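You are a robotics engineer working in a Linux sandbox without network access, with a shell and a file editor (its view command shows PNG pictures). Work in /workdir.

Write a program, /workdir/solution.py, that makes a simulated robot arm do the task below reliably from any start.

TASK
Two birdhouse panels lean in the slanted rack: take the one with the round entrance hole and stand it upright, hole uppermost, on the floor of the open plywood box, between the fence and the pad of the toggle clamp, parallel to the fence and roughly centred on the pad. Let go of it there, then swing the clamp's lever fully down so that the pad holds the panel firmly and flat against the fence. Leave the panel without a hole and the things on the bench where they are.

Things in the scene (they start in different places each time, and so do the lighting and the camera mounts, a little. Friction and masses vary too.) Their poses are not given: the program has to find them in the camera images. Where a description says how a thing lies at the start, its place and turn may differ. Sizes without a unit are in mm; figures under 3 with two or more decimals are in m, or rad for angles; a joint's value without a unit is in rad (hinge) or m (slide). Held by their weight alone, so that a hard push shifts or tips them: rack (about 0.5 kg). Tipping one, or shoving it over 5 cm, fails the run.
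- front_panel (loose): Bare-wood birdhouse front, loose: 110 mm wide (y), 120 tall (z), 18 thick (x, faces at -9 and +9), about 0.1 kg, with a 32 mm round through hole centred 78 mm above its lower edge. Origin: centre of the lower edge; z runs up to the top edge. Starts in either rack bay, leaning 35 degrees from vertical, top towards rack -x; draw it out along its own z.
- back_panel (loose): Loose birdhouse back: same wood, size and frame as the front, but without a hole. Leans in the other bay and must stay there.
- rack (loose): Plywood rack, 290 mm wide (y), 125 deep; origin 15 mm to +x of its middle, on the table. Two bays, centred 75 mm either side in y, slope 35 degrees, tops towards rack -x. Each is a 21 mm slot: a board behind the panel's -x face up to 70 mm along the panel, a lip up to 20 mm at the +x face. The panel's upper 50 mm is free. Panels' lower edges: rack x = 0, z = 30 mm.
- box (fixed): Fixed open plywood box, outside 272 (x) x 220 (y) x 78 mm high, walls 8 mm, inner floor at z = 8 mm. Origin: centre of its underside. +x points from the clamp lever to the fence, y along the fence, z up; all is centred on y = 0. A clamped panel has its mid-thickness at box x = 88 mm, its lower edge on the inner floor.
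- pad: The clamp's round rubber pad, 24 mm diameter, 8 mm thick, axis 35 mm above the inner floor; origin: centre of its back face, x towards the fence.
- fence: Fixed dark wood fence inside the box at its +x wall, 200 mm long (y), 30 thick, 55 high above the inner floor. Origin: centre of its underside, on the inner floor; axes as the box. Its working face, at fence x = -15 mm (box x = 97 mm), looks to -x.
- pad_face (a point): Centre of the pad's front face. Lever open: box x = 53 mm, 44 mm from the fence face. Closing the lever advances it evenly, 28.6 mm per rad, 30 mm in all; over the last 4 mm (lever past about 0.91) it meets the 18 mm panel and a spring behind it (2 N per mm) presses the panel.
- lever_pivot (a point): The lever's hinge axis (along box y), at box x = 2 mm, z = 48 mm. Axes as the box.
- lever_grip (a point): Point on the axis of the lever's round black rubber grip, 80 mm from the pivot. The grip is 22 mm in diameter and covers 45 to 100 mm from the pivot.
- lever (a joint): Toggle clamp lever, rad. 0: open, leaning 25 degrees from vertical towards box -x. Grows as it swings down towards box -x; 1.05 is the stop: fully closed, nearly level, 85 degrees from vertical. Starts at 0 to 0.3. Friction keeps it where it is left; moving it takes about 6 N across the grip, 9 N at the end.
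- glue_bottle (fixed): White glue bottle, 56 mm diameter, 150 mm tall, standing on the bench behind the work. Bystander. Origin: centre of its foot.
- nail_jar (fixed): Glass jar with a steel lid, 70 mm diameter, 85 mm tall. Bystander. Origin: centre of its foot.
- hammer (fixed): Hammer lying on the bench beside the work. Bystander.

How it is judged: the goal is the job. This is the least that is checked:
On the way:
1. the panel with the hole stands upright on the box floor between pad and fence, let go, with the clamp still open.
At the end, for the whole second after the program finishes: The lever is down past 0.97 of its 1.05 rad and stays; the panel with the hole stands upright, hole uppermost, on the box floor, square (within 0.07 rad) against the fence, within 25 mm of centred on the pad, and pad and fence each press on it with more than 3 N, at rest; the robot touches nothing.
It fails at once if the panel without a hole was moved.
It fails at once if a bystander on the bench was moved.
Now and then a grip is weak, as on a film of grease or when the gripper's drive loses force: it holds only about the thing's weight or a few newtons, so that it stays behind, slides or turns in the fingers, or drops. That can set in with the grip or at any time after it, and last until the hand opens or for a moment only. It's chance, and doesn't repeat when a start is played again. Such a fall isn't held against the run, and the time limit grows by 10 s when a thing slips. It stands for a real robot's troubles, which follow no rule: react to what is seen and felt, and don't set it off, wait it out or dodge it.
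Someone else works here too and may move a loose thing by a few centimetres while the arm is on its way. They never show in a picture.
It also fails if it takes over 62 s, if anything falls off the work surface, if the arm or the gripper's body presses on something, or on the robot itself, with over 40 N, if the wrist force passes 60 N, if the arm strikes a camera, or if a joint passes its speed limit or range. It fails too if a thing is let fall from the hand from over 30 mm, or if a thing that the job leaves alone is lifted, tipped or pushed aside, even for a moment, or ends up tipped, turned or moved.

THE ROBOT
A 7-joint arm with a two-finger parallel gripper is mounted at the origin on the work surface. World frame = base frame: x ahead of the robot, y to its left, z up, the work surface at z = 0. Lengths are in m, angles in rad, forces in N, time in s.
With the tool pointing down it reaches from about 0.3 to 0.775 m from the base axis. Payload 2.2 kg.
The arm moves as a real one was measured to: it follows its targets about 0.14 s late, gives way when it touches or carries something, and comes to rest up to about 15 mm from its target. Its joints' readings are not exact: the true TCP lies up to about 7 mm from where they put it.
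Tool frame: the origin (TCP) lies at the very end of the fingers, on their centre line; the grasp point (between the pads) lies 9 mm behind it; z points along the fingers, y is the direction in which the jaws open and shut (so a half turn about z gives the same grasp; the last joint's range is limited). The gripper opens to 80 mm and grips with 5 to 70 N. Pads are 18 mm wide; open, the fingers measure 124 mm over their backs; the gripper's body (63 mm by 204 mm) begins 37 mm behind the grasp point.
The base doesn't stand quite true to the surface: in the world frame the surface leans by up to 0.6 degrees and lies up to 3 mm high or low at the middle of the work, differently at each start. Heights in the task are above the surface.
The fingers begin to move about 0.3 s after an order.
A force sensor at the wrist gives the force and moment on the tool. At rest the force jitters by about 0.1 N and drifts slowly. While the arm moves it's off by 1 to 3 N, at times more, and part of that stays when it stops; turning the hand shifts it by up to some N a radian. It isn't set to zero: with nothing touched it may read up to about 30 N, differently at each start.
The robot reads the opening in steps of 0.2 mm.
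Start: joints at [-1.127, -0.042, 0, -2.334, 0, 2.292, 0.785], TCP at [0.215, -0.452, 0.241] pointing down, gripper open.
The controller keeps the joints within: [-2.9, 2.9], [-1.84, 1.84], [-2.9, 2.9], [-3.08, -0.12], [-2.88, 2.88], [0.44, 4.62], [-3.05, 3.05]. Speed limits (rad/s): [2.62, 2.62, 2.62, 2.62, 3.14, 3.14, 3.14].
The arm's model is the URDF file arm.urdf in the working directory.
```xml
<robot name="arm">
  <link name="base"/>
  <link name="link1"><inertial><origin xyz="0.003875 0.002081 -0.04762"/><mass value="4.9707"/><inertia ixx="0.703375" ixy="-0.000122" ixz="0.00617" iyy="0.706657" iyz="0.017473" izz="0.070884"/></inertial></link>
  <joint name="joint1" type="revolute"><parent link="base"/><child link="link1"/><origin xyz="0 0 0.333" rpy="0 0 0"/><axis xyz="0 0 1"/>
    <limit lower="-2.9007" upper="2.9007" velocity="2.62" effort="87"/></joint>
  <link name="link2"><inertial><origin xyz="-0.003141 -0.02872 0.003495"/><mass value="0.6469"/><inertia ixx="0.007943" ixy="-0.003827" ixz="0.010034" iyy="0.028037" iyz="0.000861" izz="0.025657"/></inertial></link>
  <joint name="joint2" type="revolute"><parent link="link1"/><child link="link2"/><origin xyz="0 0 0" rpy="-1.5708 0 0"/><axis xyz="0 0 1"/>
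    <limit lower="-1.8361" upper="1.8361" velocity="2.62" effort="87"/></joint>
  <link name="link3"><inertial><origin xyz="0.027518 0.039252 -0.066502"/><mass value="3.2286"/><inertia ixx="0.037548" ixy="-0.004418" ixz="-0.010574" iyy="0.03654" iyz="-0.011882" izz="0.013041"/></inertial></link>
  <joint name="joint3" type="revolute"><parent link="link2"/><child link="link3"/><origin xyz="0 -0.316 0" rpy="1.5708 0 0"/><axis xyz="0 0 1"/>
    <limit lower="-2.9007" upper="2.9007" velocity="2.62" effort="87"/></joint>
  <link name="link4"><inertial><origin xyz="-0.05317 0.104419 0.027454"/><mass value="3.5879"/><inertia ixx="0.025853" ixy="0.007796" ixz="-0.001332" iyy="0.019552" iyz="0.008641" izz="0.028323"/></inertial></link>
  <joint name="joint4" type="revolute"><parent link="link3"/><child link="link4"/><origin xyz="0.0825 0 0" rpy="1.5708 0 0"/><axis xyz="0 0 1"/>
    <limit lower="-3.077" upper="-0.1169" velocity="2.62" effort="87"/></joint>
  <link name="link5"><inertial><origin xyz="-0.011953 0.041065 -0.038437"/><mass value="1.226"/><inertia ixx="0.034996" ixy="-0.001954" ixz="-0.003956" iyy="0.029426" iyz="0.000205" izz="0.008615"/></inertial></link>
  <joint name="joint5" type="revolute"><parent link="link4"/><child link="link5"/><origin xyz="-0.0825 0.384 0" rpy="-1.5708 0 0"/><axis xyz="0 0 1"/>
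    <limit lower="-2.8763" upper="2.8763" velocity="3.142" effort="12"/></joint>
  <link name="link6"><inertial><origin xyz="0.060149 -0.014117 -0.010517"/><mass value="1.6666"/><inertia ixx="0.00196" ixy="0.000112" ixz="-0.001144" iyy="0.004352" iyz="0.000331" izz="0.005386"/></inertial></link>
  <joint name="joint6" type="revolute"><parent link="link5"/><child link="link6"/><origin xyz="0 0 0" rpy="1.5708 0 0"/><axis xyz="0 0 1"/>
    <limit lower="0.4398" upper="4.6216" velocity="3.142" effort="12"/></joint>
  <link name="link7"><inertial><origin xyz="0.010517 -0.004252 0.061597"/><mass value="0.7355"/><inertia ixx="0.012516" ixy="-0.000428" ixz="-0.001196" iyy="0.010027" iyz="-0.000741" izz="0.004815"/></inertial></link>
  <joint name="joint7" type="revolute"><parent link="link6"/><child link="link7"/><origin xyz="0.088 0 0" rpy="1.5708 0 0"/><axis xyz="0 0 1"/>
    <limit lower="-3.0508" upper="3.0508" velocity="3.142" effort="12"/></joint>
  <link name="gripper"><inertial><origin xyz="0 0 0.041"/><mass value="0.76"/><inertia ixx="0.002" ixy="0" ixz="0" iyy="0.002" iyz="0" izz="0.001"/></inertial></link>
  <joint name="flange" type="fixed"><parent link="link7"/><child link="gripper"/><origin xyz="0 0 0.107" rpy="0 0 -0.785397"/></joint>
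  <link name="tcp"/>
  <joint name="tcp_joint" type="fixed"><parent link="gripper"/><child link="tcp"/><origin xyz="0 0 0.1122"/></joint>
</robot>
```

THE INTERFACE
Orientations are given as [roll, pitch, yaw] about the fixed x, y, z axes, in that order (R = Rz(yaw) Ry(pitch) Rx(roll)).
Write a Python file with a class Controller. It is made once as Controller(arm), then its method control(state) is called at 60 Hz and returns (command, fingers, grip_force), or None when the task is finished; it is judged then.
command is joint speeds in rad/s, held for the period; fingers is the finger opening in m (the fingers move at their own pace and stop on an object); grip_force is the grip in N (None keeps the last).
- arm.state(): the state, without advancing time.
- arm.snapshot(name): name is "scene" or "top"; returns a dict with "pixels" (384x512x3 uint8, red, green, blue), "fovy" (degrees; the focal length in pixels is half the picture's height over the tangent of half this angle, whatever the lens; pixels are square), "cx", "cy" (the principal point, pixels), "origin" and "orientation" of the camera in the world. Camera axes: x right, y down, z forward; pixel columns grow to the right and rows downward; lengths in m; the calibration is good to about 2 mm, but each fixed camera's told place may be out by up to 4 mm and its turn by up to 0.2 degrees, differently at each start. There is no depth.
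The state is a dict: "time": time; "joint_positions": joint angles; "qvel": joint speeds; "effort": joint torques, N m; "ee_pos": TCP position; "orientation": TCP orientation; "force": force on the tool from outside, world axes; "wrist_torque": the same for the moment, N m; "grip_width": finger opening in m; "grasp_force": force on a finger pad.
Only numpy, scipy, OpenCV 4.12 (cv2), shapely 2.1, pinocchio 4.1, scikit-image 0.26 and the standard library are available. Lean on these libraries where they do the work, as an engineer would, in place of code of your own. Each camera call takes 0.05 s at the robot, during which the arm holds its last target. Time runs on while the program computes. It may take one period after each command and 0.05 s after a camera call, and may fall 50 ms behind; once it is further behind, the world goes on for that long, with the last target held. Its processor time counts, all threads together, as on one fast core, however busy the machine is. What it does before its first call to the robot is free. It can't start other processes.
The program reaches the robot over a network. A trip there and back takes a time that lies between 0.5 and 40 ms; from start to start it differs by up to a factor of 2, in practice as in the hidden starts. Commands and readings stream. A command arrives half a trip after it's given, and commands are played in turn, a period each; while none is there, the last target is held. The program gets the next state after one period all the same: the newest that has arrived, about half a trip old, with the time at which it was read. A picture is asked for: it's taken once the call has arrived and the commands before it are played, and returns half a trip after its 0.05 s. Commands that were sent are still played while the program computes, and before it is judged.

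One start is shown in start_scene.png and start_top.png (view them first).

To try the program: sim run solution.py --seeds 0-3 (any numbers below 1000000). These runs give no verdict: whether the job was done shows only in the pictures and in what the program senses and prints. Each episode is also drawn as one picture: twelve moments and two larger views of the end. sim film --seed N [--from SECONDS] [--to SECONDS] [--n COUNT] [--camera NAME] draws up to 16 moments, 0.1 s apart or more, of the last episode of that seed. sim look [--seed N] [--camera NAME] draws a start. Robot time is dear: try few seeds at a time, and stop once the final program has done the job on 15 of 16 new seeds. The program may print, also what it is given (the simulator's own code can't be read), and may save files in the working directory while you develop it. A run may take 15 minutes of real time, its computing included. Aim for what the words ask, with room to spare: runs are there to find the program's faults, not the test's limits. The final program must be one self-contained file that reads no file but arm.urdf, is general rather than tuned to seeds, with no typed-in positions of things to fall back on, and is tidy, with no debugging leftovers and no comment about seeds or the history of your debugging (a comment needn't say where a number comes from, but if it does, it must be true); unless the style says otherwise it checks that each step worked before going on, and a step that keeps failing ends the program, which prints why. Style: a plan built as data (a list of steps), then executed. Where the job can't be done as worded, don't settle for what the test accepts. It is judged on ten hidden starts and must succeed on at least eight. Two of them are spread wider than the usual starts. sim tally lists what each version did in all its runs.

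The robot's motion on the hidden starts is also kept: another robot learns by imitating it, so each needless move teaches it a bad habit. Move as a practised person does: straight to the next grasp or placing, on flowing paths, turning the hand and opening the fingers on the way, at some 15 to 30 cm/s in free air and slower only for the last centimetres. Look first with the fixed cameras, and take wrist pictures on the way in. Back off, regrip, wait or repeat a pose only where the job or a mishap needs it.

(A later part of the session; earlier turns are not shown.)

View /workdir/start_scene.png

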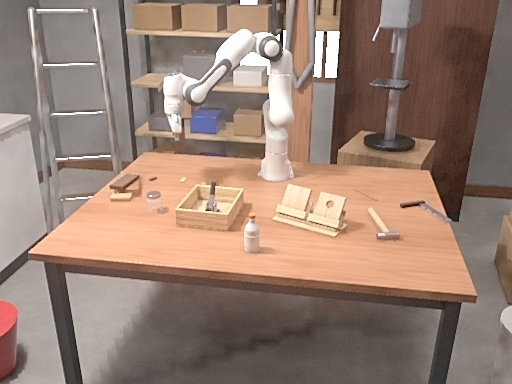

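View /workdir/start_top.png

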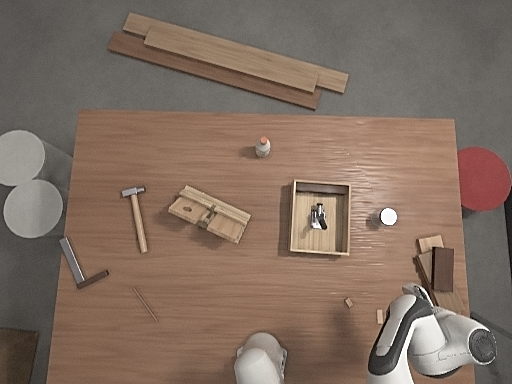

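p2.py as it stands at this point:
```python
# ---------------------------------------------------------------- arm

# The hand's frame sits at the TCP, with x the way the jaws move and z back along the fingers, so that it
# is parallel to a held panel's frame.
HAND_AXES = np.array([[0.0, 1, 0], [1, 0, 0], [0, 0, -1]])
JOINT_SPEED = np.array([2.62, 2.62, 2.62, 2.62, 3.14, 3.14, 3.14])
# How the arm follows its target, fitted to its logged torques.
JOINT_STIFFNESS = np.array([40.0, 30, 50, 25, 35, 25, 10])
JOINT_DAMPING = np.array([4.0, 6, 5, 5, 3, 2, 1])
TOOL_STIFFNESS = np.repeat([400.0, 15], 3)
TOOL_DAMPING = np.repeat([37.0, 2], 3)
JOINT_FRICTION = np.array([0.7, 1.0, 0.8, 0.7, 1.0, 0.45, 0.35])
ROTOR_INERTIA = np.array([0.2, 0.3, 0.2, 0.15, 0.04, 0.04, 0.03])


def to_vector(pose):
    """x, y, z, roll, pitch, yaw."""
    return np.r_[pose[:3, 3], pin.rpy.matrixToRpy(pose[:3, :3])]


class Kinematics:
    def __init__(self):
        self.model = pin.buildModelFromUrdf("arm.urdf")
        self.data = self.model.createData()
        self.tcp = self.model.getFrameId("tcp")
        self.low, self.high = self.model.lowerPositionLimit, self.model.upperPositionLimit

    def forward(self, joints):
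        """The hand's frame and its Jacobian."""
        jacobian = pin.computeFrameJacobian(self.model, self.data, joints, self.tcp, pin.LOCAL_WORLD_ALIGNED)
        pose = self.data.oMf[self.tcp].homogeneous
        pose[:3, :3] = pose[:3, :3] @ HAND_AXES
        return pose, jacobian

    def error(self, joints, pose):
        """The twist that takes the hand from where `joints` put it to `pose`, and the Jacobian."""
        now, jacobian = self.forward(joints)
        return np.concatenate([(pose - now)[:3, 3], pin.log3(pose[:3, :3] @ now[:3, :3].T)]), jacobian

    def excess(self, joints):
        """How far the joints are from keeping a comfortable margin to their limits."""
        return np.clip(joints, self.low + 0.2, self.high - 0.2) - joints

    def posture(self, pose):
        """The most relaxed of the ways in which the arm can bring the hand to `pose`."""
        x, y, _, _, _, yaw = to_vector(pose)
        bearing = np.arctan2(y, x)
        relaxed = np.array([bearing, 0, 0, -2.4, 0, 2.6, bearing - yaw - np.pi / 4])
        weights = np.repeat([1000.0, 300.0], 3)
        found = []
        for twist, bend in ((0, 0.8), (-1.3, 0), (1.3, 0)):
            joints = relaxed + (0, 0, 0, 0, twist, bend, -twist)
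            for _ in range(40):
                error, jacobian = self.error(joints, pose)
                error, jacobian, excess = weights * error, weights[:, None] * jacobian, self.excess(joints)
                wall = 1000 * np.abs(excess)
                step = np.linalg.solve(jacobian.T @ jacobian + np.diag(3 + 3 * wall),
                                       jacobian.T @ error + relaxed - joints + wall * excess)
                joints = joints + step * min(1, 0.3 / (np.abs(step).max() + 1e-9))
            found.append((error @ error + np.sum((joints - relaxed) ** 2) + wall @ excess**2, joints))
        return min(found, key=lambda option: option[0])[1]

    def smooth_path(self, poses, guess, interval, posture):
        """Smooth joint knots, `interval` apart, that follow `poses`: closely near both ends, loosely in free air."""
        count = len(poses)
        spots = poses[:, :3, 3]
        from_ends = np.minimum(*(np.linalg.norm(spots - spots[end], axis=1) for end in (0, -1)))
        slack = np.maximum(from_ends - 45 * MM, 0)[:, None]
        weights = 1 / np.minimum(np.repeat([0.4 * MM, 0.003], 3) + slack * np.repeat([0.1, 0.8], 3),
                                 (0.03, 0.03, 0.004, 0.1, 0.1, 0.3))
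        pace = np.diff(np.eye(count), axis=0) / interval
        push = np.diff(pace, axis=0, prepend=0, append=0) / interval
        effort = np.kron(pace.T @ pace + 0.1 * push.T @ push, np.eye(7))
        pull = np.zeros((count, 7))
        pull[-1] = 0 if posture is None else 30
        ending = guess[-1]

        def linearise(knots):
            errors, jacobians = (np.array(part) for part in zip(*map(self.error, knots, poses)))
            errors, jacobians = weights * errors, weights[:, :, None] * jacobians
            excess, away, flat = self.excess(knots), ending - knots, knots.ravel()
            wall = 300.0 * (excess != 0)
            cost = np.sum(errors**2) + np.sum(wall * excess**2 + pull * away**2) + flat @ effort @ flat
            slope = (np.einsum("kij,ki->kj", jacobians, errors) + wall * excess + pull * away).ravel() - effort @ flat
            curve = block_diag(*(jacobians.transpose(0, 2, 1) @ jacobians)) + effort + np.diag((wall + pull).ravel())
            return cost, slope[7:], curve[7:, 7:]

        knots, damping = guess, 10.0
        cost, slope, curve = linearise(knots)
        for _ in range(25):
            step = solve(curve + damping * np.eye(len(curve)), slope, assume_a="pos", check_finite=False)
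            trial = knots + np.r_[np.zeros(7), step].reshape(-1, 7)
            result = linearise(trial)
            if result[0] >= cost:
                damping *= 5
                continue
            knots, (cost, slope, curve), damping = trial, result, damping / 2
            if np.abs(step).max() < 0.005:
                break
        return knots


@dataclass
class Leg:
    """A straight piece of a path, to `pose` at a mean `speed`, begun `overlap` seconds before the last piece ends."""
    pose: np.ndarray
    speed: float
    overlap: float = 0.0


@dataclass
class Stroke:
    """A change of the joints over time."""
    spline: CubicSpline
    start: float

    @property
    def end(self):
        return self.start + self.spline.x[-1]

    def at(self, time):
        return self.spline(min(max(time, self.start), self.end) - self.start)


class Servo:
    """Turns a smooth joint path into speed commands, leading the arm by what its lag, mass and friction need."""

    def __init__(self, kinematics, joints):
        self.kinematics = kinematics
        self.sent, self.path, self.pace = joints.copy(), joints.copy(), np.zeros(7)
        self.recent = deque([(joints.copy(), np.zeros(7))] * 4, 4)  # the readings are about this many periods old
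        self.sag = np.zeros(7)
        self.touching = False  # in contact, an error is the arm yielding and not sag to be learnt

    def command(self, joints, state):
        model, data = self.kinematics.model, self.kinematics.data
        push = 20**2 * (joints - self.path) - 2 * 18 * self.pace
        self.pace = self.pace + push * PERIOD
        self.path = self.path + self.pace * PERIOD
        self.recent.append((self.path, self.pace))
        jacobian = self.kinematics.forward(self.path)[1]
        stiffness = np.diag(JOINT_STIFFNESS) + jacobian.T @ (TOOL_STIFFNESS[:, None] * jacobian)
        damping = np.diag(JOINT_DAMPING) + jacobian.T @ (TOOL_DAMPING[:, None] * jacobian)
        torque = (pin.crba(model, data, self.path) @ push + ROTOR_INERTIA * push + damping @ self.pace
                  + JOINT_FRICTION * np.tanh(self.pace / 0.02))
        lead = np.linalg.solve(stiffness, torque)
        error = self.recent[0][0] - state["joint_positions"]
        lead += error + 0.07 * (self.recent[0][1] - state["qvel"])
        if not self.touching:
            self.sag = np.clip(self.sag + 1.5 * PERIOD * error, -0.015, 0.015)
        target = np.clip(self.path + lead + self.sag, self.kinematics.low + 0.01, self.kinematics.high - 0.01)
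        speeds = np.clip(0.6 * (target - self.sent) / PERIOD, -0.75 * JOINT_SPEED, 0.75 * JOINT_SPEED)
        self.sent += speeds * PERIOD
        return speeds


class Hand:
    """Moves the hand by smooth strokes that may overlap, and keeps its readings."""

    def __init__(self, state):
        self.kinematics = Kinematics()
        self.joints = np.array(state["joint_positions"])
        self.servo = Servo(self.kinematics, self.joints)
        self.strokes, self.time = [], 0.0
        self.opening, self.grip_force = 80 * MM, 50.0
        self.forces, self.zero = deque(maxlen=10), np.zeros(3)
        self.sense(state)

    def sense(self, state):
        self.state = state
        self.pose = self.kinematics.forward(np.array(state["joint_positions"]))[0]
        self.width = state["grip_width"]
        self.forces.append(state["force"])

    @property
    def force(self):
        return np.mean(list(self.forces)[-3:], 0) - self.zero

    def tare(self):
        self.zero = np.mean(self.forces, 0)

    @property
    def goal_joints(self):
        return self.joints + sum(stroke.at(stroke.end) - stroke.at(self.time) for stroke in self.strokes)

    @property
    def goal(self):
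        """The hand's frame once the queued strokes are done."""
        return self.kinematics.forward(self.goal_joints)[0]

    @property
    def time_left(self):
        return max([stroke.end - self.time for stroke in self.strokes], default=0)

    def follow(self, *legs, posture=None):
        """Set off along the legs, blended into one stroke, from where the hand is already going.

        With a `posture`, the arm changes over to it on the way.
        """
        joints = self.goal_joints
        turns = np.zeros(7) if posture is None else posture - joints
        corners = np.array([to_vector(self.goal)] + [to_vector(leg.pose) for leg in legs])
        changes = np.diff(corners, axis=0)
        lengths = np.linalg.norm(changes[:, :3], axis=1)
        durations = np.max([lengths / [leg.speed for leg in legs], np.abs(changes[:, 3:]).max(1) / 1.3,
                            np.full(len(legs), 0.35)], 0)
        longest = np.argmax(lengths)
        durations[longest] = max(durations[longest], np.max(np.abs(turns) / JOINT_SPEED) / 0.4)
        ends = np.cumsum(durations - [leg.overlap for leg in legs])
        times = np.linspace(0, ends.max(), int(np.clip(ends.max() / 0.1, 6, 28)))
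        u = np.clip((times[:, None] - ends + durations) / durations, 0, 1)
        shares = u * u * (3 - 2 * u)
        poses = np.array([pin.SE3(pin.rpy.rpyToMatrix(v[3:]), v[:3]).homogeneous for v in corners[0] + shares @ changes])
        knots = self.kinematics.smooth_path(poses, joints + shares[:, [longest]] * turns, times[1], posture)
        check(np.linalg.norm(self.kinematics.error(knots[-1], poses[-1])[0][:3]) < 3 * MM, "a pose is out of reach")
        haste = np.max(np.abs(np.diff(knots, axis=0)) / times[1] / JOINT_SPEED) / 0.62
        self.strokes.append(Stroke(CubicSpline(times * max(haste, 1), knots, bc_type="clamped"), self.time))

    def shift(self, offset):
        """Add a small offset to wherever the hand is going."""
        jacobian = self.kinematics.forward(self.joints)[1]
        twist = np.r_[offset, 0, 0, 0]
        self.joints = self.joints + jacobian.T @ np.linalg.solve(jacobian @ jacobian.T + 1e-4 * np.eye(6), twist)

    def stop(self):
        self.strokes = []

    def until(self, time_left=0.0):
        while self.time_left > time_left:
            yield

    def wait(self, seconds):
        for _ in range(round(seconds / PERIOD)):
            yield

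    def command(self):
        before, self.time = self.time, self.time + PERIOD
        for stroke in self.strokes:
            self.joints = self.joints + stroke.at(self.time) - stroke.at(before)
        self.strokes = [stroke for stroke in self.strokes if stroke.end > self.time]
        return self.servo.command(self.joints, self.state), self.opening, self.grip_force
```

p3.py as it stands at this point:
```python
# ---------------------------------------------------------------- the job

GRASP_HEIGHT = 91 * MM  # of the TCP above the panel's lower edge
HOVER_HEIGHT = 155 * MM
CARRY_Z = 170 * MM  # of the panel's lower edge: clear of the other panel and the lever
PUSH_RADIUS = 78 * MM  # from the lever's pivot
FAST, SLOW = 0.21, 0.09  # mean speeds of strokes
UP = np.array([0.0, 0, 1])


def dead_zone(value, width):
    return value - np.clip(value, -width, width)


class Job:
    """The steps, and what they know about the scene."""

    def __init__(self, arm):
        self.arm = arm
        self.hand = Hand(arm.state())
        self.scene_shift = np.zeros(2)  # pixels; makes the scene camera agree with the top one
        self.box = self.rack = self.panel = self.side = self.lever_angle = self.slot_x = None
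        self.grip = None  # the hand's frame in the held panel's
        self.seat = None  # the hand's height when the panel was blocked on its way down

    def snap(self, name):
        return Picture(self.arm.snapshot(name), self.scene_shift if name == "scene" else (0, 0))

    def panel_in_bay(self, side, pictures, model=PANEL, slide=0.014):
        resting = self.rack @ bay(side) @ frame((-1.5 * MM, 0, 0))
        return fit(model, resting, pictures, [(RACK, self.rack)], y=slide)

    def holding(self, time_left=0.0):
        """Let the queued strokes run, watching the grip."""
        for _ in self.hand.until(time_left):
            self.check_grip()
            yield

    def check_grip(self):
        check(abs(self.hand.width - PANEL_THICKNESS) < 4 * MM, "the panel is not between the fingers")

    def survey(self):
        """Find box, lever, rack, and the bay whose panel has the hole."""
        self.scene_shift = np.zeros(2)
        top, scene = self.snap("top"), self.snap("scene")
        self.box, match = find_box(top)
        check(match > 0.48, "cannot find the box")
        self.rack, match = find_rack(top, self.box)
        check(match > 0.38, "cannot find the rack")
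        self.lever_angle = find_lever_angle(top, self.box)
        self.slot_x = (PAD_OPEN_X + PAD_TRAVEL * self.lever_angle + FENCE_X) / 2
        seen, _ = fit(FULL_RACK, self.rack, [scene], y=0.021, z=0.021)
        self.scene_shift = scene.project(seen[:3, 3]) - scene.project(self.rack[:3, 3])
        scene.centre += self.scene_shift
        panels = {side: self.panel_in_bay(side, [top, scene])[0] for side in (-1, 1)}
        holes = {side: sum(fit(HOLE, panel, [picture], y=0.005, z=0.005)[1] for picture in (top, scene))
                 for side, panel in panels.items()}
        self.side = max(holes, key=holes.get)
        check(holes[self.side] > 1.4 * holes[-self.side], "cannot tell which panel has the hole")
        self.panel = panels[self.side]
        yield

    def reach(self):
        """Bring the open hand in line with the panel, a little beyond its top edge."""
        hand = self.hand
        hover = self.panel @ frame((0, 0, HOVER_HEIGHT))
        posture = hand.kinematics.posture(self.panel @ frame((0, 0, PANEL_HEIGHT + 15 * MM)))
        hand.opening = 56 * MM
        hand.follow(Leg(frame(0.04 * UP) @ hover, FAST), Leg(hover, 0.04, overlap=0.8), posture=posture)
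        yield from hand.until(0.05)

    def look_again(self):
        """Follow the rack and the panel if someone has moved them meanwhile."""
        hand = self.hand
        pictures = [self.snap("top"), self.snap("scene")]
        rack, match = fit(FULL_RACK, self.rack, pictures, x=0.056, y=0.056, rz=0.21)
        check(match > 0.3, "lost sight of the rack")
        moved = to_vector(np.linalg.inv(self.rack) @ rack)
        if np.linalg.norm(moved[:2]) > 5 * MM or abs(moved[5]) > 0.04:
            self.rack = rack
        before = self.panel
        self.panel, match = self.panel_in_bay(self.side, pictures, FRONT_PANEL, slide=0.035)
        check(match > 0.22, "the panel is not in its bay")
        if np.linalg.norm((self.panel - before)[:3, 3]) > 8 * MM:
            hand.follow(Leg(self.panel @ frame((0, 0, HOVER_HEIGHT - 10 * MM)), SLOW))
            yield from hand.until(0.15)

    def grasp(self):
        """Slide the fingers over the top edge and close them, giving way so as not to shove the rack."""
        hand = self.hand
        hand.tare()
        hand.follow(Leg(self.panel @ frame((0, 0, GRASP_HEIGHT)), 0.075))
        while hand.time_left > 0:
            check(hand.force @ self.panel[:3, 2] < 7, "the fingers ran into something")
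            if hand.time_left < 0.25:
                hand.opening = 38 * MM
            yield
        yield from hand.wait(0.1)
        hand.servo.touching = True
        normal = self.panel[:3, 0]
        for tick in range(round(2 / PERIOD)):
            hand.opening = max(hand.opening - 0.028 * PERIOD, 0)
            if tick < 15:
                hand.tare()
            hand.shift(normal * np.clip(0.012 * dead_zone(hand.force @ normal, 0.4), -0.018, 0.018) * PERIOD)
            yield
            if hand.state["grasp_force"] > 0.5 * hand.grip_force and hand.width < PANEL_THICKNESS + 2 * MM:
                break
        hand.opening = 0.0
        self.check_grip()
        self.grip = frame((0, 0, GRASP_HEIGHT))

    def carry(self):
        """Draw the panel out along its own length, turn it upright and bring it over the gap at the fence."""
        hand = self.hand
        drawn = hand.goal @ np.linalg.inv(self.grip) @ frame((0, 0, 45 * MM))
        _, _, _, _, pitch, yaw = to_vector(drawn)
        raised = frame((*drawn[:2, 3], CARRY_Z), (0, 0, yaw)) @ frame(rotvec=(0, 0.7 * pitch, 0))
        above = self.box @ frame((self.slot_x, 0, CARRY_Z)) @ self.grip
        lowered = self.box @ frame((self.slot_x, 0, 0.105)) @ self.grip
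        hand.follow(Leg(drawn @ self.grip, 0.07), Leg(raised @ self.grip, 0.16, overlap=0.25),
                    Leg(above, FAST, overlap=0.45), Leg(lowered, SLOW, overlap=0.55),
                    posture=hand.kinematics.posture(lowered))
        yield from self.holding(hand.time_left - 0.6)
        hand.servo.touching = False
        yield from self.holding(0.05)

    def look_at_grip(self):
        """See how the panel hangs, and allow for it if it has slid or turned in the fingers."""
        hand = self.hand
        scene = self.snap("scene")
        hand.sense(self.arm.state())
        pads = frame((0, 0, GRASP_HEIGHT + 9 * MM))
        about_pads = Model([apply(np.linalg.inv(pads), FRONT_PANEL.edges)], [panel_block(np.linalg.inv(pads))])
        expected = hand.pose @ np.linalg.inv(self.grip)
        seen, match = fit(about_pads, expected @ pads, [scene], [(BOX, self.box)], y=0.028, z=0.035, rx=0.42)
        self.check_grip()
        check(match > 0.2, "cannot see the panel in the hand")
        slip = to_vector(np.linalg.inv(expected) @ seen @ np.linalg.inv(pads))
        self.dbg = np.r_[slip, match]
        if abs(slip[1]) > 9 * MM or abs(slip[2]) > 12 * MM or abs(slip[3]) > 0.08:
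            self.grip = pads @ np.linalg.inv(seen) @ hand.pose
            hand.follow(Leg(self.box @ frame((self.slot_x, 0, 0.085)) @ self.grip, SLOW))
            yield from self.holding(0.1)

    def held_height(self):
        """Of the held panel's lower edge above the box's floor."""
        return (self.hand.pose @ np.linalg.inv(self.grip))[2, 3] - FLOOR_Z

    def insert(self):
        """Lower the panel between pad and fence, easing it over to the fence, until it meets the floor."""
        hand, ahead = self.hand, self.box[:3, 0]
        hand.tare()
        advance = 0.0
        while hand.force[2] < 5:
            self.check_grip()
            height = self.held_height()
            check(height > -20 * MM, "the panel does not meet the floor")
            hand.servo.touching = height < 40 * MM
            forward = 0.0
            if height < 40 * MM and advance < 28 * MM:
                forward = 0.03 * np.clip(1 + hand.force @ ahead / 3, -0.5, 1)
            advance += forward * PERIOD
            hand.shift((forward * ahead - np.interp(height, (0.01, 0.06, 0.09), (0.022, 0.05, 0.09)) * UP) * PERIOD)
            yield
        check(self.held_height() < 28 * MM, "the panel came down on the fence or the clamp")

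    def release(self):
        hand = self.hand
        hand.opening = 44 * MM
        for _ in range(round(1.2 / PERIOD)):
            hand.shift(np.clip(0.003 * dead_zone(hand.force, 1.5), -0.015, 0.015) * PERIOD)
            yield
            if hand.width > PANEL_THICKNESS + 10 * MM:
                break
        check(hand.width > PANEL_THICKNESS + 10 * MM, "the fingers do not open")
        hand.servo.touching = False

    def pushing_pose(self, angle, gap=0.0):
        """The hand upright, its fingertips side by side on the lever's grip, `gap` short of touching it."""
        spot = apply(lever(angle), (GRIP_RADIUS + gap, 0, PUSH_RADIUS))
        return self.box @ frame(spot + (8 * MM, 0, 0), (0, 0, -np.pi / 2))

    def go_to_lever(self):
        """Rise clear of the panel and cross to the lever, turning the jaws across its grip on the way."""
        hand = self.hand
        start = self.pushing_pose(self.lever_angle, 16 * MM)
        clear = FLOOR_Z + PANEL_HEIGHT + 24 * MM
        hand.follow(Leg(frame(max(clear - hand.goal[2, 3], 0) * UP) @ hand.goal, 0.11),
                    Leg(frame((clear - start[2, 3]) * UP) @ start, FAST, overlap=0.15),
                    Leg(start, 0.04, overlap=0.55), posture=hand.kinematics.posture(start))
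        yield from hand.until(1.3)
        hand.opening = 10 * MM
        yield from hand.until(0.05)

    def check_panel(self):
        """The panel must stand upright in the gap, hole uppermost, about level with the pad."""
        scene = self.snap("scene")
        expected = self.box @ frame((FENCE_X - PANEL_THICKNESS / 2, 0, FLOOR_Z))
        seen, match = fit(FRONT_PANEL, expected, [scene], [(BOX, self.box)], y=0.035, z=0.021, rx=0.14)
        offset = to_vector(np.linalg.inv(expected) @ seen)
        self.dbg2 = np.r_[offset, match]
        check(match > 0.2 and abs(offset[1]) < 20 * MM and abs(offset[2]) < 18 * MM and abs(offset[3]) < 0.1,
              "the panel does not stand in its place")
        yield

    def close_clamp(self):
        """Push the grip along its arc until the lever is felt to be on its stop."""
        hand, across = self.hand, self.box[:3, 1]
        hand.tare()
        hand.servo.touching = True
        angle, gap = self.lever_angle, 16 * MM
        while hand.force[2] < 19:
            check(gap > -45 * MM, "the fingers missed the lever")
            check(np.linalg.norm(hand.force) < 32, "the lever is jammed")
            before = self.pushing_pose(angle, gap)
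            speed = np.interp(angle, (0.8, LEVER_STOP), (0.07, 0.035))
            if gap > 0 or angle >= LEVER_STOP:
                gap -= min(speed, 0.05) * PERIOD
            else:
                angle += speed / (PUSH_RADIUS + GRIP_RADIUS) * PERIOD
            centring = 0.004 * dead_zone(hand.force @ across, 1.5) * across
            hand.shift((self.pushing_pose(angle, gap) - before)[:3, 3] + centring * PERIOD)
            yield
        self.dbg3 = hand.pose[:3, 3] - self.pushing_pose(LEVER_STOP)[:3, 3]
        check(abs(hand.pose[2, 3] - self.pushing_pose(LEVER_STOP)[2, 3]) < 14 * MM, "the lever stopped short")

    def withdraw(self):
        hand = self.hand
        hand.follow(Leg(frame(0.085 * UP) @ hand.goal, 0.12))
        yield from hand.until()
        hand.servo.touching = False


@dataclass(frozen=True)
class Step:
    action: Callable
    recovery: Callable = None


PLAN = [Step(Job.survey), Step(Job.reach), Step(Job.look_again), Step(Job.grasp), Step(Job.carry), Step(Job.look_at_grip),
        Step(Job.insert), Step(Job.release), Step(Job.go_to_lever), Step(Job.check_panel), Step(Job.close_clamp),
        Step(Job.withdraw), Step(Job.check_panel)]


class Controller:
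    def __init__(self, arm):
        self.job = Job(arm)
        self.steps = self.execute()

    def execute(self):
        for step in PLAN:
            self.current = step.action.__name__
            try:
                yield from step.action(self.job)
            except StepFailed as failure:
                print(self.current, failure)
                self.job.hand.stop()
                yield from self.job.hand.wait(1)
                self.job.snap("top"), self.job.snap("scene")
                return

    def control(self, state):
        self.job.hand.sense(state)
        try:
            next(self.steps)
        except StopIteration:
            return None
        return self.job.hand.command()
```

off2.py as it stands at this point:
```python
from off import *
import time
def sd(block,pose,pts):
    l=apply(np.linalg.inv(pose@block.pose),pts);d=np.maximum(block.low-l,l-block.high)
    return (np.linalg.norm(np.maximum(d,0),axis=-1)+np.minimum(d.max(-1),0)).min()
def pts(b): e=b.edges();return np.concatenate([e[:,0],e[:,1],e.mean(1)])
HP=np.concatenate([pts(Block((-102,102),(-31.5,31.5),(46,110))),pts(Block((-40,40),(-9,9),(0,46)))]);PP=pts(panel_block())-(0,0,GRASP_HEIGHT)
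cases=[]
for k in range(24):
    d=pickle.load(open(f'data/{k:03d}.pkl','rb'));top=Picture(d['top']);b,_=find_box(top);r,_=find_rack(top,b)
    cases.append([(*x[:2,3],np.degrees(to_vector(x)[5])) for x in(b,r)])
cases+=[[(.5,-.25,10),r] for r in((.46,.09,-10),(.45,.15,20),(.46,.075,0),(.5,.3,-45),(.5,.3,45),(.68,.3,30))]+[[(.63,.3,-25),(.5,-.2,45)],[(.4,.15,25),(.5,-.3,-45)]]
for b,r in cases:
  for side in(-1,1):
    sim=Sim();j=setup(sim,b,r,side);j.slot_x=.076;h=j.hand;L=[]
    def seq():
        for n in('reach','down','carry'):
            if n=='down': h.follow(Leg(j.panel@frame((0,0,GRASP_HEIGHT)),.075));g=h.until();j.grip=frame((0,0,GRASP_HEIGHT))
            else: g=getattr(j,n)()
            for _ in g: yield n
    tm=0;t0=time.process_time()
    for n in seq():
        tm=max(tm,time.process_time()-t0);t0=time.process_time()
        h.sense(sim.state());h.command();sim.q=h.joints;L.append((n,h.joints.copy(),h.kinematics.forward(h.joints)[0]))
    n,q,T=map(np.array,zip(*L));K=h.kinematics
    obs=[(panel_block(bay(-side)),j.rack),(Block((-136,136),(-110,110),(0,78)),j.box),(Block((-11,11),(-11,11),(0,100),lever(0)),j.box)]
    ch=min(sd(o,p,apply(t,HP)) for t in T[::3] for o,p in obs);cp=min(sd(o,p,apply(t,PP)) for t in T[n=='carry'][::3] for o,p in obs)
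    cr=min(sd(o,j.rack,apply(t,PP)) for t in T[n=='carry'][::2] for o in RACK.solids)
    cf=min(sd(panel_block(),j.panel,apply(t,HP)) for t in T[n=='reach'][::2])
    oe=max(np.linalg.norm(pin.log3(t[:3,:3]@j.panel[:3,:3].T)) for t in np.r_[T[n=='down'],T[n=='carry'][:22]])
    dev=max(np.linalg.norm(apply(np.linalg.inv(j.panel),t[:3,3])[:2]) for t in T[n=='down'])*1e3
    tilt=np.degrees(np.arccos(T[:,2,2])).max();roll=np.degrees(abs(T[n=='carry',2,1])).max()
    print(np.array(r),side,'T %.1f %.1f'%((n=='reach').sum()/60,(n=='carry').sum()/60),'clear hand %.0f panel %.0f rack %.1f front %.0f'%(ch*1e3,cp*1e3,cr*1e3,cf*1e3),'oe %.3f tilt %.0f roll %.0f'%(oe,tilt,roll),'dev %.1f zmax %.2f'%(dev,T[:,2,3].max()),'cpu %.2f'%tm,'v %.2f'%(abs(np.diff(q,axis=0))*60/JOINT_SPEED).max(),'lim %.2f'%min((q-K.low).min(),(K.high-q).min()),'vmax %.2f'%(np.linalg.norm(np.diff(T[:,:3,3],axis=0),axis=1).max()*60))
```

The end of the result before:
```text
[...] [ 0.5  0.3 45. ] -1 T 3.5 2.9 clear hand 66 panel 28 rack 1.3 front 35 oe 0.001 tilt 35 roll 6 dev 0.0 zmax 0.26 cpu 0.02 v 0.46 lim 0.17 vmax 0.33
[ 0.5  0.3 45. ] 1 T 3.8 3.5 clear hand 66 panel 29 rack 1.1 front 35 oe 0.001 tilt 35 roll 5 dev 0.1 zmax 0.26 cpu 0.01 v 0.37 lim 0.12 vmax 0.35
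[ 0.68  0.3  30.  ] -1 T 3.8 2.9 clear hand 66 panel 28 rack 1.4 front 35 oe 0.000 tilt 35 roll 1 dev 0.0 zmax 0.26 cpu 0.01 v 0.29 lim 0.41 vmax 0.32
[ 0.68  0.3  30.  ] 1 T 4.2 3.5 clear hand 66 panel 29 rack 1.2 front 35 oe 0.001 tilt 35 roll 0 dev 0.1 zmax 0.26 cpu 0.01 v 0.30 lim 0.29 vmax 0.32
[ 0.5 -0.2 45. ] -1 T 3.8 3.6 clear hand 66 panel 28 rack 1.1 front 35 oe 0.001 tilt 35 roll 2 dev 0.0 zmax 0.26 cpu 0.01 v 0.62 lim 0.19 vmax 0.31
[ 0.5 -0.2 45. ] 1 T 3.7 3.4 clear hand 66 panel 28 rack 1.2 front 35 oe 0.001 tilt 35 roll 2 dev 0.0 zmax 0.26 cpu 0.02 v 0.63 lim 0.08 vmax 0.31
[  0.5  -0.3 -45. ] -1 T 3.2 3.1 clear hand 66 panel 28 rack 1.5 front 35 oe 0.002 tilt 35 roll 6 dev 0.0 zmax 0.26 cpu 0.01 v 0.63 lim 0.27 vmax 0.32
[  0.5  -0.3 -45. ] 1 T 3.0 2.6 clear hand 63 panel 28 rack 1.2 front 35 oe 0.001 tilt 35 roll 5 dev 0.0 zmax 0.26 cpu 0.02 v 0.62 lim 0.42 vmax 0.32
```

```bash
cd /workdir; python3 - <<'E'
s=open('p2.py').read()
s=s.replace('''    def excess(self, joints):
        """How far the joints are from keeping a comfortable margin to their limits."""
        return np.clip(joints, self.low + 0.2, self.high - 0.2) - joints
''','''    def limit_cost(self, joints):
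        """A cost that rises steeply near the joints' limits, with half its downhill slope and half its curvature."""
        excess = (np.clip(joints, self.low + 0.3, self.high - 0.3) - joints) / 0.15
        return np.sum(excess**6), 3 * excess**5 / 0.15, 15 * excess**4 / 0.15**2
''')
s=s.replace('''                error, jacobian, excess = weights * error, weights[:, None] * jacobian, self.excess(joints)
                wall = 1000 * np.abs(excess)
                step = np.linalg.solve(jacobian.T @ jacobian + np.diag(3 + 3 * wall),
                                       jacobian.T @ error + relaxed - joints + wall * excess)
''','''                error, jacobian = weights * error, weights[:, None] * jacobian
                wall, wall_slope, wall_curve = self.limit_cost(joints)
                step = np.linalg.solve(jacobian.T @ jacobian + np.diag(3 + wall_curve),
                                       jacobian.T @ error + relaxed - joints + wall_slope)
''').replace("+ wall @ excess**2, joints","+ wall, joints")
s=s.replace('''            excess, away, flat = self.excess(knots), ending - knots, knots.ravel()
            wall = 300.0 * (excess != 0)
            cost = np.sum(errors**2) + np.sum(wall * excess**2 + pull * away**2) + flat @ effort @ flat
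            slope = (np.einsum("kij,ki->kj", jacobians, errors) + wall * excess + pull * away).ravel() - effort @ flat
            curve = block_diag(*(jacobians.transpose(0, 2, 1) @ jacobians)) + effort + np.diag((wall + pull).ravel())
''','''            wall, wall_slope, wall_curve = self.limit_cost(knots)
            away, flat = guess - knots, knots.ravel()
            cost = np.sum(errors**2) + wall + np.sum(pull * away**2) + flat @ effort @ flat
            slope = (np.einsum("kij,ki->kj", jacobians, errors) + wall_slope + pull * away).ravel() - effort @ flat
            curve = block_diag(*(jacobians.transpose(0, 2, 1) @ jacobians)) + effort + np.diag((wall_curve + pull).ravel())
''').replace("        ending = guess[-1]\n","").replace("0 if posture is None else 30","10")
s=s.replace('''    def smooth_path(self, poses, guess, interval, posture):
        """Smooth joint knots, `interval` apart, that follow `poses`: closely near both ends, loosely in free air."""''','''    def smooth_path(self, poses, guess, interval, exact):
        """Smooth joint knots, `interval` apart, that follow `poses`: closely within `exact` of the ends, else loosely."""''').replace("from_ends - 45 * MM","from_ends - exact").replace("times[1], posture)","times[1], exact)").replace("def follow(self, *legs, posture=None):","def follow(self, *legs, posture=None, exact=45 * MM):").replace("for _ in range(25):","for _ in range(40):").replace("+ 0.1 * push","+ 0.2 * push")
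open('p2.py','w').write(s)
s=open('p3.py').read()
s=s.replace('''        hover = self.panel @ frame((0, 0, HOVER_HEIGHT))
        posture = hand.kinematics.posture(self.panel @ frame((0, 0, PANEL_HEIGHT + 15 * MM)))
''','''        hover = self.panel @ HOVER
''').replace("overlap=0.8), posture=posture)","overlap=0.8),\n                    posture=hand.kinematics.posture(hover), exact=0)").replace("HOVER_HEIGHT = 155 * MM","HOVER = frame((0, 0, 155 * MM), (0, 0.12, 0))  # the hand's frame in the panel's, before it goes in").replace("self.panel @ frame((0, 0, HOVER_HEIGHT - 10 * MM))","self.panel @ frame((0, 0, -10 * MM)) @ HOVER")
open('p3.py','w').write(s)
s=open('off2.py').read().replace("np.r_[T[n=='down'],T","np.r_[T[n=='down'][-1:],T").replace("'lim %.2f'%min((q-K.low).min(),(K.high-q).min())","'lim %.2f j%d'%(np.minimum(q-K.low,K.high-q).min(),np.minimum(q-K.low,K.high-q).min(0).argmin()+1),'trav %.1f'%abs(np.diff(q,axis=0)).sum()").replace("'T %.1f %.1f'%((n=='reach').sum()/60,","'T %.1f %.1f %.1f'%((n=='reach').sum()/60,(n=='down').sum()/60,");open('off2.py','w').write(s)
E
OPENBLAS_NUM_THREADS=1 python3 off2.py | sed 's/clear//'
```

```text
[ 0.63  0.25 -3.53] -1 T 3.5 0.9 2.3  hand 66 panel 29 rack 1.2 front 34 oe 0.001 tilt 35 roll 1 dev 0.1 zmax 0.26 cpu 0.02 v 0.35 lim 0.35 j4 trav 14.3 vmax 0.31
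[ 0.63  0.25 -3.53] 1 T 4.2 0.9 3.0  hand 66 panel 28 rack 1.4 front 34 oe 0.001 tilt 35 roll 1 dev 0.1 zmax 0.26 cpu 0.01 v 0.29 lim 0.32 j4 trav 13.8 vmax 0.32
[ 0.61 -0.12 20.75] -1 T 2.6 0.9 3.0  hand 66 panel 28 rack 1.4 front 34 oe 0.001 tilt 35 roll 2 dev 0.0 zmax 0.26 cpu 0.02 v 0.54 lim 0.60 j4 trav 12.7 vmax 0.32
[ 0.61 -0.12 20.75] 1 T 2.7 0.9 2.7  hand 66 panel 28 rack 0.9 front 34 oe 0.006 tilt 35 roll 3 dev 0.1 zmax 0.26 cpu 0.01 v 0.58 lim 0.08 j7 trav 16.8 vmax 0.28
[0.57 0.26 4.78] -1 T 3.4 0.9 2.4  hand 66 panel 29 rack 1.2 front 34 oe 0.002 tilt 35 roll 3 dev 0.1 zmax 0.26 cpu 0.01 v 0.44 lim 0.26 j4 trav 15.7 vmax 0.32
[0.57 0.26 4.78] 1 T 4.1 0.9 3.0  hand 66 panel 29 rack 1.3 front 34 oe 0.002 tilt 35 roll 2 dev 0.0 zmax 0.26 cpu 0.01 v 0.43 lim 0.22 j4 trav 15.4 vmax 0.32
[ 0.48 -0.16  4.75] -1 T 2.9 0.9 3.4  hand 66 panel 29 rack 0.7 front 34 oe 0.014 tilt 35 roll 2 dev 0.2 zmax 0.26 cpu 0.01 v 0.62 lim 0.03 j7 trav 18.9 vmax 0.32
[ 0.48 -0.16  4.75] 1 T 2.3 0.9 2.7  hand 66 panel 28 rack 1.2 front 34 oe 0.002 tilt 35 roll 4 dev 0.2 zmax 0.26 cpu 0.01 v 0.61 lim 0.13 j4 trav 15.8 vmax 0.32
[0.58 0.15 4.28] -1 T 3.0 0.9 2.1  hand 64 panel 29 rack 1.3 front 34 oe 0.001 tilt 35 roll 1 dev 0.0 zmax 0.26 cpu 0.02 v 0.44 lim 0.28 j4 trav 13.8 vmax 0.32
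[0.58 0.15 4.28] 1 T 3.6 0.9 2.8  hand 66 panel 28 rack 1.1 front 34 oe 0.002 tilt 35 roll 5 dev 0.1 zmax 0.26 cpu 0.01 v 0.56 lim 0.24 j4 trav 16.5 vmax 0.32
[  0.57  -0.19 -28.  ] -1 T 1.9 0.9 3.2  hand 66 panel 29 rack 1.4 front 34 oe 0.001 tilt 35 roll 1 dev 0.1 zmax 0.26 cpu 0.01 v 0.36 lim 0.40 j4 trav 11.2 vmax 0.32
[  0.57  -0.19 -28.  ] 1 T 2.5 0.9 2.5  hand 66 panel 28 rack 1.2 front 34 oe 0.001 tilt 35 roll 3 dev 0.1 zmax 0.26 cpu 0.01 v 0.41 lim 0.48 j4 trav 12.5 vmax 0.32
[ 0.57  0.24 18.09] -1 T 3.3 0.9 2.1  hand 66 panel 29 rack 1.3 front 34 oe 0.001 tilt 35 roll 2 dev 0.0 zmax 0.26 cpu 0.01 v 0.42 lim 0.26 j4 trav 10.8 vmax 0.32
[ 0.57  0.24 18.09] 1 T 3.9 0.9 2.8  hand 66 panel 29 rack 1.2 front 34 oe 0.001 tilt 35 roll 2 dev 0.1 zmax 0.26 cpu 0.02 v 0.35 lim 0.20 j4 trav 15.0 vmax 0.32
[ 0.6  -0.25 -1.44] -1 T 2.3 0.9 3.8  hand 66 panel 28 rack 1.0 front 34 oe 0.001 tilt 35 roll 2 dev 0.0 zmax 0.26 cpu 0.01 v 0.49 lim 0.66 j4 trav 13.5 vmax 0.32
[ 0.6  -0.25 -1.44] 1 T 2.2 0.9 3.1  hand 66 panel 27 rack 1.4 front 34 oe 0.001 tilt 35 roll 5 dev 0.0 zmax 0.26 cpu 0.02 v 0.41 lim 0.47 j4 trav 12.7 vmax 0.31
[  0.48   0.16 -22.65] -1 T 3.0 0.9 3.0  hand 66 panel 28 rack 1.4 front 34 oe 0.001 tilt 35 roll 2 dev 0.1 zmax 0.26 cpu 0.01 v 0.55 lim 0.15 j4 trav 16.0 vmax 0.32
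[  0.48   0.16 -22.65] 1 T 3.7 0.9 2.9  hand 66 panel 29 rack 1.3 front 34 oe 0.001 tilt 35 roll 2 dev 0.0 zmax 0.26 cpu 0.01 v 0.50 lim 0.22 j4 trav 13.8 vmax 0.31
[  0.65  -0.3  -11.72] -1 T 2.1 0.9 4.2  hand 66 panel 28 rack 1.4 front 34 oe 0.000 tilt 35 roll 2 dev 0.0 zmax 0.26 cpu 0.01 v 0.45 lim 0.74 j4 trav 12.0 vmax 0.32
[  0.65  -0.3  -11.72] 1 T 2.3 0.9 3.5  hand 66 panel 28 rack 1.1 front 34 oe 0.001 tilt 35 roll 2 dev 0.0 zmax 0.26 cpu 0.01 v 0.32 lim 0.64 j4 trav 10.5 vmax 0.32
[  0.5    0.1  -14.19] -1 T 2.7 0.9 3.2  hand 66 panel 28 rack 1.4 front 34 oe 0.001 tilt 35 roll 3 dev 0.1 zmax 0.26 cpu 0.01 v 0.62 lim 0.14 j4 trav 18.6 vmax 0.31
[  0.5    0.1  -14.19] 1 T 3.4 0.9 3.0  hand 66 panel 28 rack 1.4 front 34 oe 0.001 tilt 35 roll 2 dev 0.0 zmax 0.26 cpu 0.01 v 0.51 lim 0.20 j4 trav 15.3 vmax 0.32
[0.43 0.34 0.28] -1 T 3.6 0.9 3.0  hand 66 panel 29 rack 1.4 front 34 oe 0.001 tilt 35 roll 2 dev 0.1 zmax 0.26 cpu 0.01 v 0.50 lim 0.15 j4 trav 16.3 vmax 0.33
[0.43 0.34 0.28] 1 T 4.3 0.9 3.7  hand 66 panel 28 rack 1.0 front 34 oe 0.001 tilt 35 roll 2 dev 0.0 zmax 0.26 cpu 0.01 v 0.37 lim 0.16 j4 trav 15.5 vmax 0.33
[ 0.46 -0.25 -9.81] -1 T 2.8 0.9 3.7  hand 66 panel 28 rack 0.7 front 34 oe 0.009 tilt 35 roll 2 dev 0.2 zmax 0.26 cpu 0.01 v 0.62 lim 0.06 j7 trav 19.6 vmax 0.32
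[ 0.46 -0.25 -9.81] 1 T 2.1 0.9 3.0  hand 66 panel 27 rack 1.4 front 34 oe 0.001 tilt 35 roll 1 dev 0.4 zmax 0.26 cpu 0.01 v 0.51 lim 0.20 j4 trav 16.6 vmax 0.32
[  0.59  -0.16 -33.44] -1 T 1.9 0.9 2.8  hand 66 panel 29 rack 1.2 front 34 oe 0.002 tilt 35 roll 4 dev 0.1 zmax 0.26 cpu 0.01 v 0.47 lim 0.43 j4 trav 13.9 vmax 0.32
[  0.59  -0.16 -33.44] 1 T 2.6 0.9 2.1  hand 66 panel 29 rack 1.1 front 34 oe 0.002 tilt 35 roll 4 dev 0.1 zmax 0.26 cpu 0.01 v 0.54 lim 0.52 j4 trav 12.5 vmax 0.31
[ 0.53 -0.15 -4.  ] -1 T 2.6 0.9 3.0  hand 66 panel 28 rack 1.1 front 34 oe 0.007 tilt 35 roll 4 dev 0.1 zmax 0.26 cpu 0.01 v 0.60 lim 0.08 j7 trav 19.4 vmax 0.32
[ 0.53 -0.15 -4.  ] 1 T 2.3 0.9 2.3  hand 66 panel 29 rack 1.3 front 34 oe 0.001 tilt 35 roll 1 dev 0.2 zmax 0.26 cpu 0.01 v 0.43 lim 0.23 j4 trav 11.7 vmax 0.32
[  0.49   0.16 -20.28] -1 T 3.0 0.9 2.9  hand 66 panel 28 rack 1.2 front 34 oe 0.002 tilt 35 roll 2 dev 0.1 zmax 0.26 cpu 0.01 v 0.57 lim 0.15 j4 trav 16.3 vmax 0.32
[  0.49   0.16 -20.28] 1 T 3.7 0.9 3.3  hand 66 panel 28 rack 1.4 front 34 oe 0.001 tilt 35 roll 1 dev 0.0 zmax 0.26 cpu 0.01 v 0.41 lim 0.22 j4 trav 14.2 vmax 0.32
[ 0.64 -0.11 42.09] -1 T 2.8 0.9 3.1  hand 66 panel 29 rack 1.5 front 34 oe 0.001 tilt 35 roll 2 dev 0.0 zmax 0.26 cpu 0.02 v 0.55 lim 0.67 j4 trav 12.9 vmax 0.32
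[ 0.64 -0.11 42.09] 1 T 2.8 0.9 2.9  hand 66 panel 28 rack 1.3 front 34 oe 0.001 tilt 35 roll 2 dev 0.1 zmax 0.26 cpu 0.01 v 0.61 lim 0.21 j7 trav 15.2 vmax 0.27
[ 0.47  0.25 17.16] -1 T 3.2 0.9 2.7  hand 66 panel 28 rack 1.3 front 34 oe 0.001 tilt 35 roll 0 dev 0.0 zmax 0.26 cpu 0.01 v 0.42 lim 0.14 j4 trav 13.2 vmax 0.33
[ 0.47  0.25 17.16] 1 T 3.8 0.9 3.4  hand 66 panel 28 rack 1.2 front 34 oe 0.002 tilt 35 roll 3 dev 0.1 zmax 0.26 cpu 0.01 v 0.55 lim 0.16 j4 trav 18.5 vmax 0.33
[ 0.52 -0.09  3.25] -1 T 2.7 0.9 3.0  hand 66 panel 28 rack 1.0 front 34 oe 0.008 tilt 35 roll 5 dev 0.1 zmax 0.26 cpu 0.01 v 0.61 lim 0.06 j7 trav 20.8 vmax 0.30
[ 0.52 -0.09  3.25] 1 T 2.5 0.9 2.2  hand 66 panel 28 rack 1.3 front 34 oe 0.001 tilt 35 roll 1 dev 0.1 zmax 0.26 cpu 0.01 v 0.46 lim 0.16 j4 trav 12.6 vmax 0.32
[ 0.62 -0.15 12.  ] -1 T 2.5 0.9 3.4  hand 66 panel 29 rack 1.3 front 34 oe 0.001 tilt 35 roll 2 dev 0.0 zmax 0.26 cpu 0.02 v 0.51 lim 0.62 j4 trav 13.6 vmax 0.31
[ 0.62 -0.15 12.  ] 1 T 2.5 0.9 2.7  hand 66 panel 28 rack 1.2 front 34 oe 0.001 tilt 35 roll 3 dev 0.0 zmax 0.26 cpu 0.02 v 0.52 lim 0.41 j4 trav 16.3 vmax 0.31
[ 0.56 -0.15 28.75] -1 T 2.8 0.9 2.9  hand 66 panel 28 rack 1.3 front 34 oe 0.001 tilt 35 roll 2 dev 0.0 zmax 0.26 cpu 0.02 v 0.61 lim 0.51 j7 trav 13.8 vmax 0.32
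[ 0.56 -0.15 28.75] 1 T 2.9 0.9 2.8  hand 65 panel 27 rack 0.6 front 34 oe 0.015 tilt 35 roll 2 dev 0.3 zmax 0.26 cpu 0.01 v 0.62 lim 0.03 j7 trav 16.2 vmax 0.25
[  0.57   0.22 -27.25] -1 T 3.5 0.9 2.6  hand 66 panel 29 rack 1.2 front 34 oe 0.002 tilt 35 roll 2 dev 0.0 zmax 0.26 cpu 0.01 v 0.50 lim 0.26 j4 trav 13.0 vmax 0.31
[  0.57   0.22 -27.25] 1 T 4.2 0.9 3.1  hand 66 panel 29 rack 1.4 front 34 oe 0.001 tilt 35 roll 1 dev 0.0 zmax 0.26 cpu 0.01 v 0.33 lim 0.33 j4 trav 12.5 vmax 0.32
[ 0.59 -0.25 -8.75] -1 T 2.1 0.9 3.5  hand 66 panel 29 rack 1.1 front 34 oe 0.001 tilt 35 roll 3 dev 0.0 zmax 0.26 cpu 0.02 v 0.47 lim 0.62 j4 trav 12.8 vmax 0.32
[ 0.59 -0.25 -8.75] 1 T 2.2 0.9 2.8  hand 66 panel 28 rack 1.3 front 34 oe 0.001 tilt 35 roll 3 dev 0.1 zmax 0.26 cpu 0.01 v 0.34 lim 0.47 j4 trav 10.8 vmax 0.32
[0.48 0.24 6.37] -1 T 3.2 0.9 2.6  hand 66 panel 28 rack 1.2 front 34 oe 0.002 tilt 35 roll 3 dev 1.2 zmax 0.26 cpu 0.01 v 0.73 lim 0.15 j4 trav 17.9 vmax 0.33
[0.48 0.24 6.37] 1 T 3.9 0.9 3.2  hand 66 panel 29 rack 1.4 front 34 oe 0.001 tilt 35 roll 2 dev 0.0 zmax 0.26 cpu 0.01 v 0.49 lim 0.17 j4 trav 16.2 vmax 0.33
[  0.46   0.09 -10.  ] -1 T 2.6 0.9 4.0  hand 66 panel 28 rack 1.2 front 34 oe 0.001 tilt 35 roll 1 dev 0.1 zmax 0.26 cpu 0.01 v 0.63 lim 0.10 j4 trav 21.3 vmax 0.31
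[  0.46   0.09 -10.  ] 1 T 3.3 0.9 3.1  hand 66 panel 28 rack 1.4 front 34 oe 0.001 tilt 35 roll 2 dev 0.0 zmax 0.26 cpu 0.01 v 0.57 lim 0.16 j4 trav 16.9 vmax 0.32
[ 0.45  0.15 20.  ] -1 T 2.7 0.9 2.4  hand 66 panel 28 rack 1.2 front 34 oe 0.002 tilt 35 roll 4 dev 0.3 zmax 0.26 cpu 0.01 v 0.49 lim 0.10 j4 trav 15.9 vmax 0.32
[ 0.45  0.15 20.  ] 1 T 3.3 0.9 3.1  hand 66 panel 28 rack 1.4 front 34 oe 0.001 tilt 35 roll 2 dev 0.3 zmax 0.26 cpu 0.01 v 0.49 lim 0.07 j4 trav 18.8 vmax 0.34
[0.46 0.07 0.  ] -1 T 2.5 0.9 2.7  hand 66 panel 29 rack 1.2 front 34 oe 0.002 tilt 35 roll 3 dev 0.1 zmax 0.26 cpu 0.02 v 0.62 lim 0.12 j4 trav 20.7 vmax 0.31
[0.46 0.07 0.  ] 1 T 3.1 0.9 3.4  hand 66 panel 28 rack 1.4 front 34 oe 0.001 tilt 35 roll 2 dev 0.1 zmax 0.26 cpu 0.01 v 0.62 lim 0.14 j4 trav 19.5 vmax 0.32
[  0.5   0.3 -45. ] -1 T 3.9 0.9 3.4  hand 66 panel 28 rack 1.2 front 34 oe 0.001 tilt 35 roll 2 dev 0.0 zmax 0.26 cpu 0.01 v 0.48 lim 0.20 j4 trav 14.5 vmax 0.32
[  0.5   0.3 -45. ] 1 T 4.5 0.9 3.8  hand 54 panel 28 rack 1.1 front 34 oe 0.001 tilt 35 roll 2 dev 0.0 zmax 0.26 cpu 0.01 v 0.41 lim 0.29 j4 trav 14.6 vmax 0.32
[ 0.5  0.3 45. ] -1 T 3.5 0.9 2.9  hand 66 panel 28 rack 1.1 front 34 oe 0.005 tilt 35 roll 2 dev 0.1 zmax 0.26 cpu 0.01 v 0.49 lim 0.10 j7 trav 18.4 vmax 0.32
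[ 0.5  0.3 45. ] 1 T 3.8 0.9 3.5  hand 66 panel 29 rack 1.1 front 34 oe 0.002 tilt 35 roll 6 dev 0.2 zmax 0.26 cpu 0.01 v 0.65 lim 0.15 j4 trav 16.8 vmax 0.34
[ 0.68  0.3  30.  ] -1 T 3.8 0.9 2.9  hand 66 panel 28 rack 1.4 front 34 oe 0.001 tilt 35 roll 1 dev 0.0 zmax 0.26 cpu 0.01 v 0.28 lim 0.43 j4 trav 10.4 vmax 0.32
[ 0.68  0.3  30.  ] 1 T 4.2 0.9 3.5  hand 66 panel 29 rack 1.2 front 34 oe 0.001 tilt 35 roll 0 dev 0.1 zmax 0.26 cpu 0.01 v 0.27 lim 0.30 j4 trav 12.4 vmax 0.32
[ 0.5 -0.2 45. ] -1 T 3.1 0.9 3.6  hand 66 panel 28 rack 1.1 front 34 oe 0.001 tilt 35 roll 2 dev 0.0 zmax 0.26 cpu 0.01 v 0.62 lim 0.23 j7 trav 15.6 vmax 0.31
[ 0.5 -0.2 45. ] 1 T 3.2 1.2 3.4  hand 66 panel 28 rack 1.2 front 34 oe 0.003 tilt 35 roll 3 dev 0.2 zmax 0.26 cpu 0.01 v 0.63 lim 0.05 j7 trav 23.3 vmax 0.31
[  0.5  -0.3 -45. ] -1 T 1.6 0.9 3.1  hand 66 panel 28 rack 1.4 front 34 oe 0.002 tilt 35 roll 5 dev 0.1 zmax 0.26 cpu 0.01 v 0.54 lim 0.37 j4 trav 13.9 vmax 0.32
[  0.5  -0.3 -45. ] 1 T 2.0 0.9 2.6  hand 66 panel 28 rack 1.1 front 34 oe 0.002 tilt 35 roll 4 dev 0.1 zmax 0.26 cpu 0.01 v 0.54 lim 0.51 j4 trav 13.1 vmax 0.31
```

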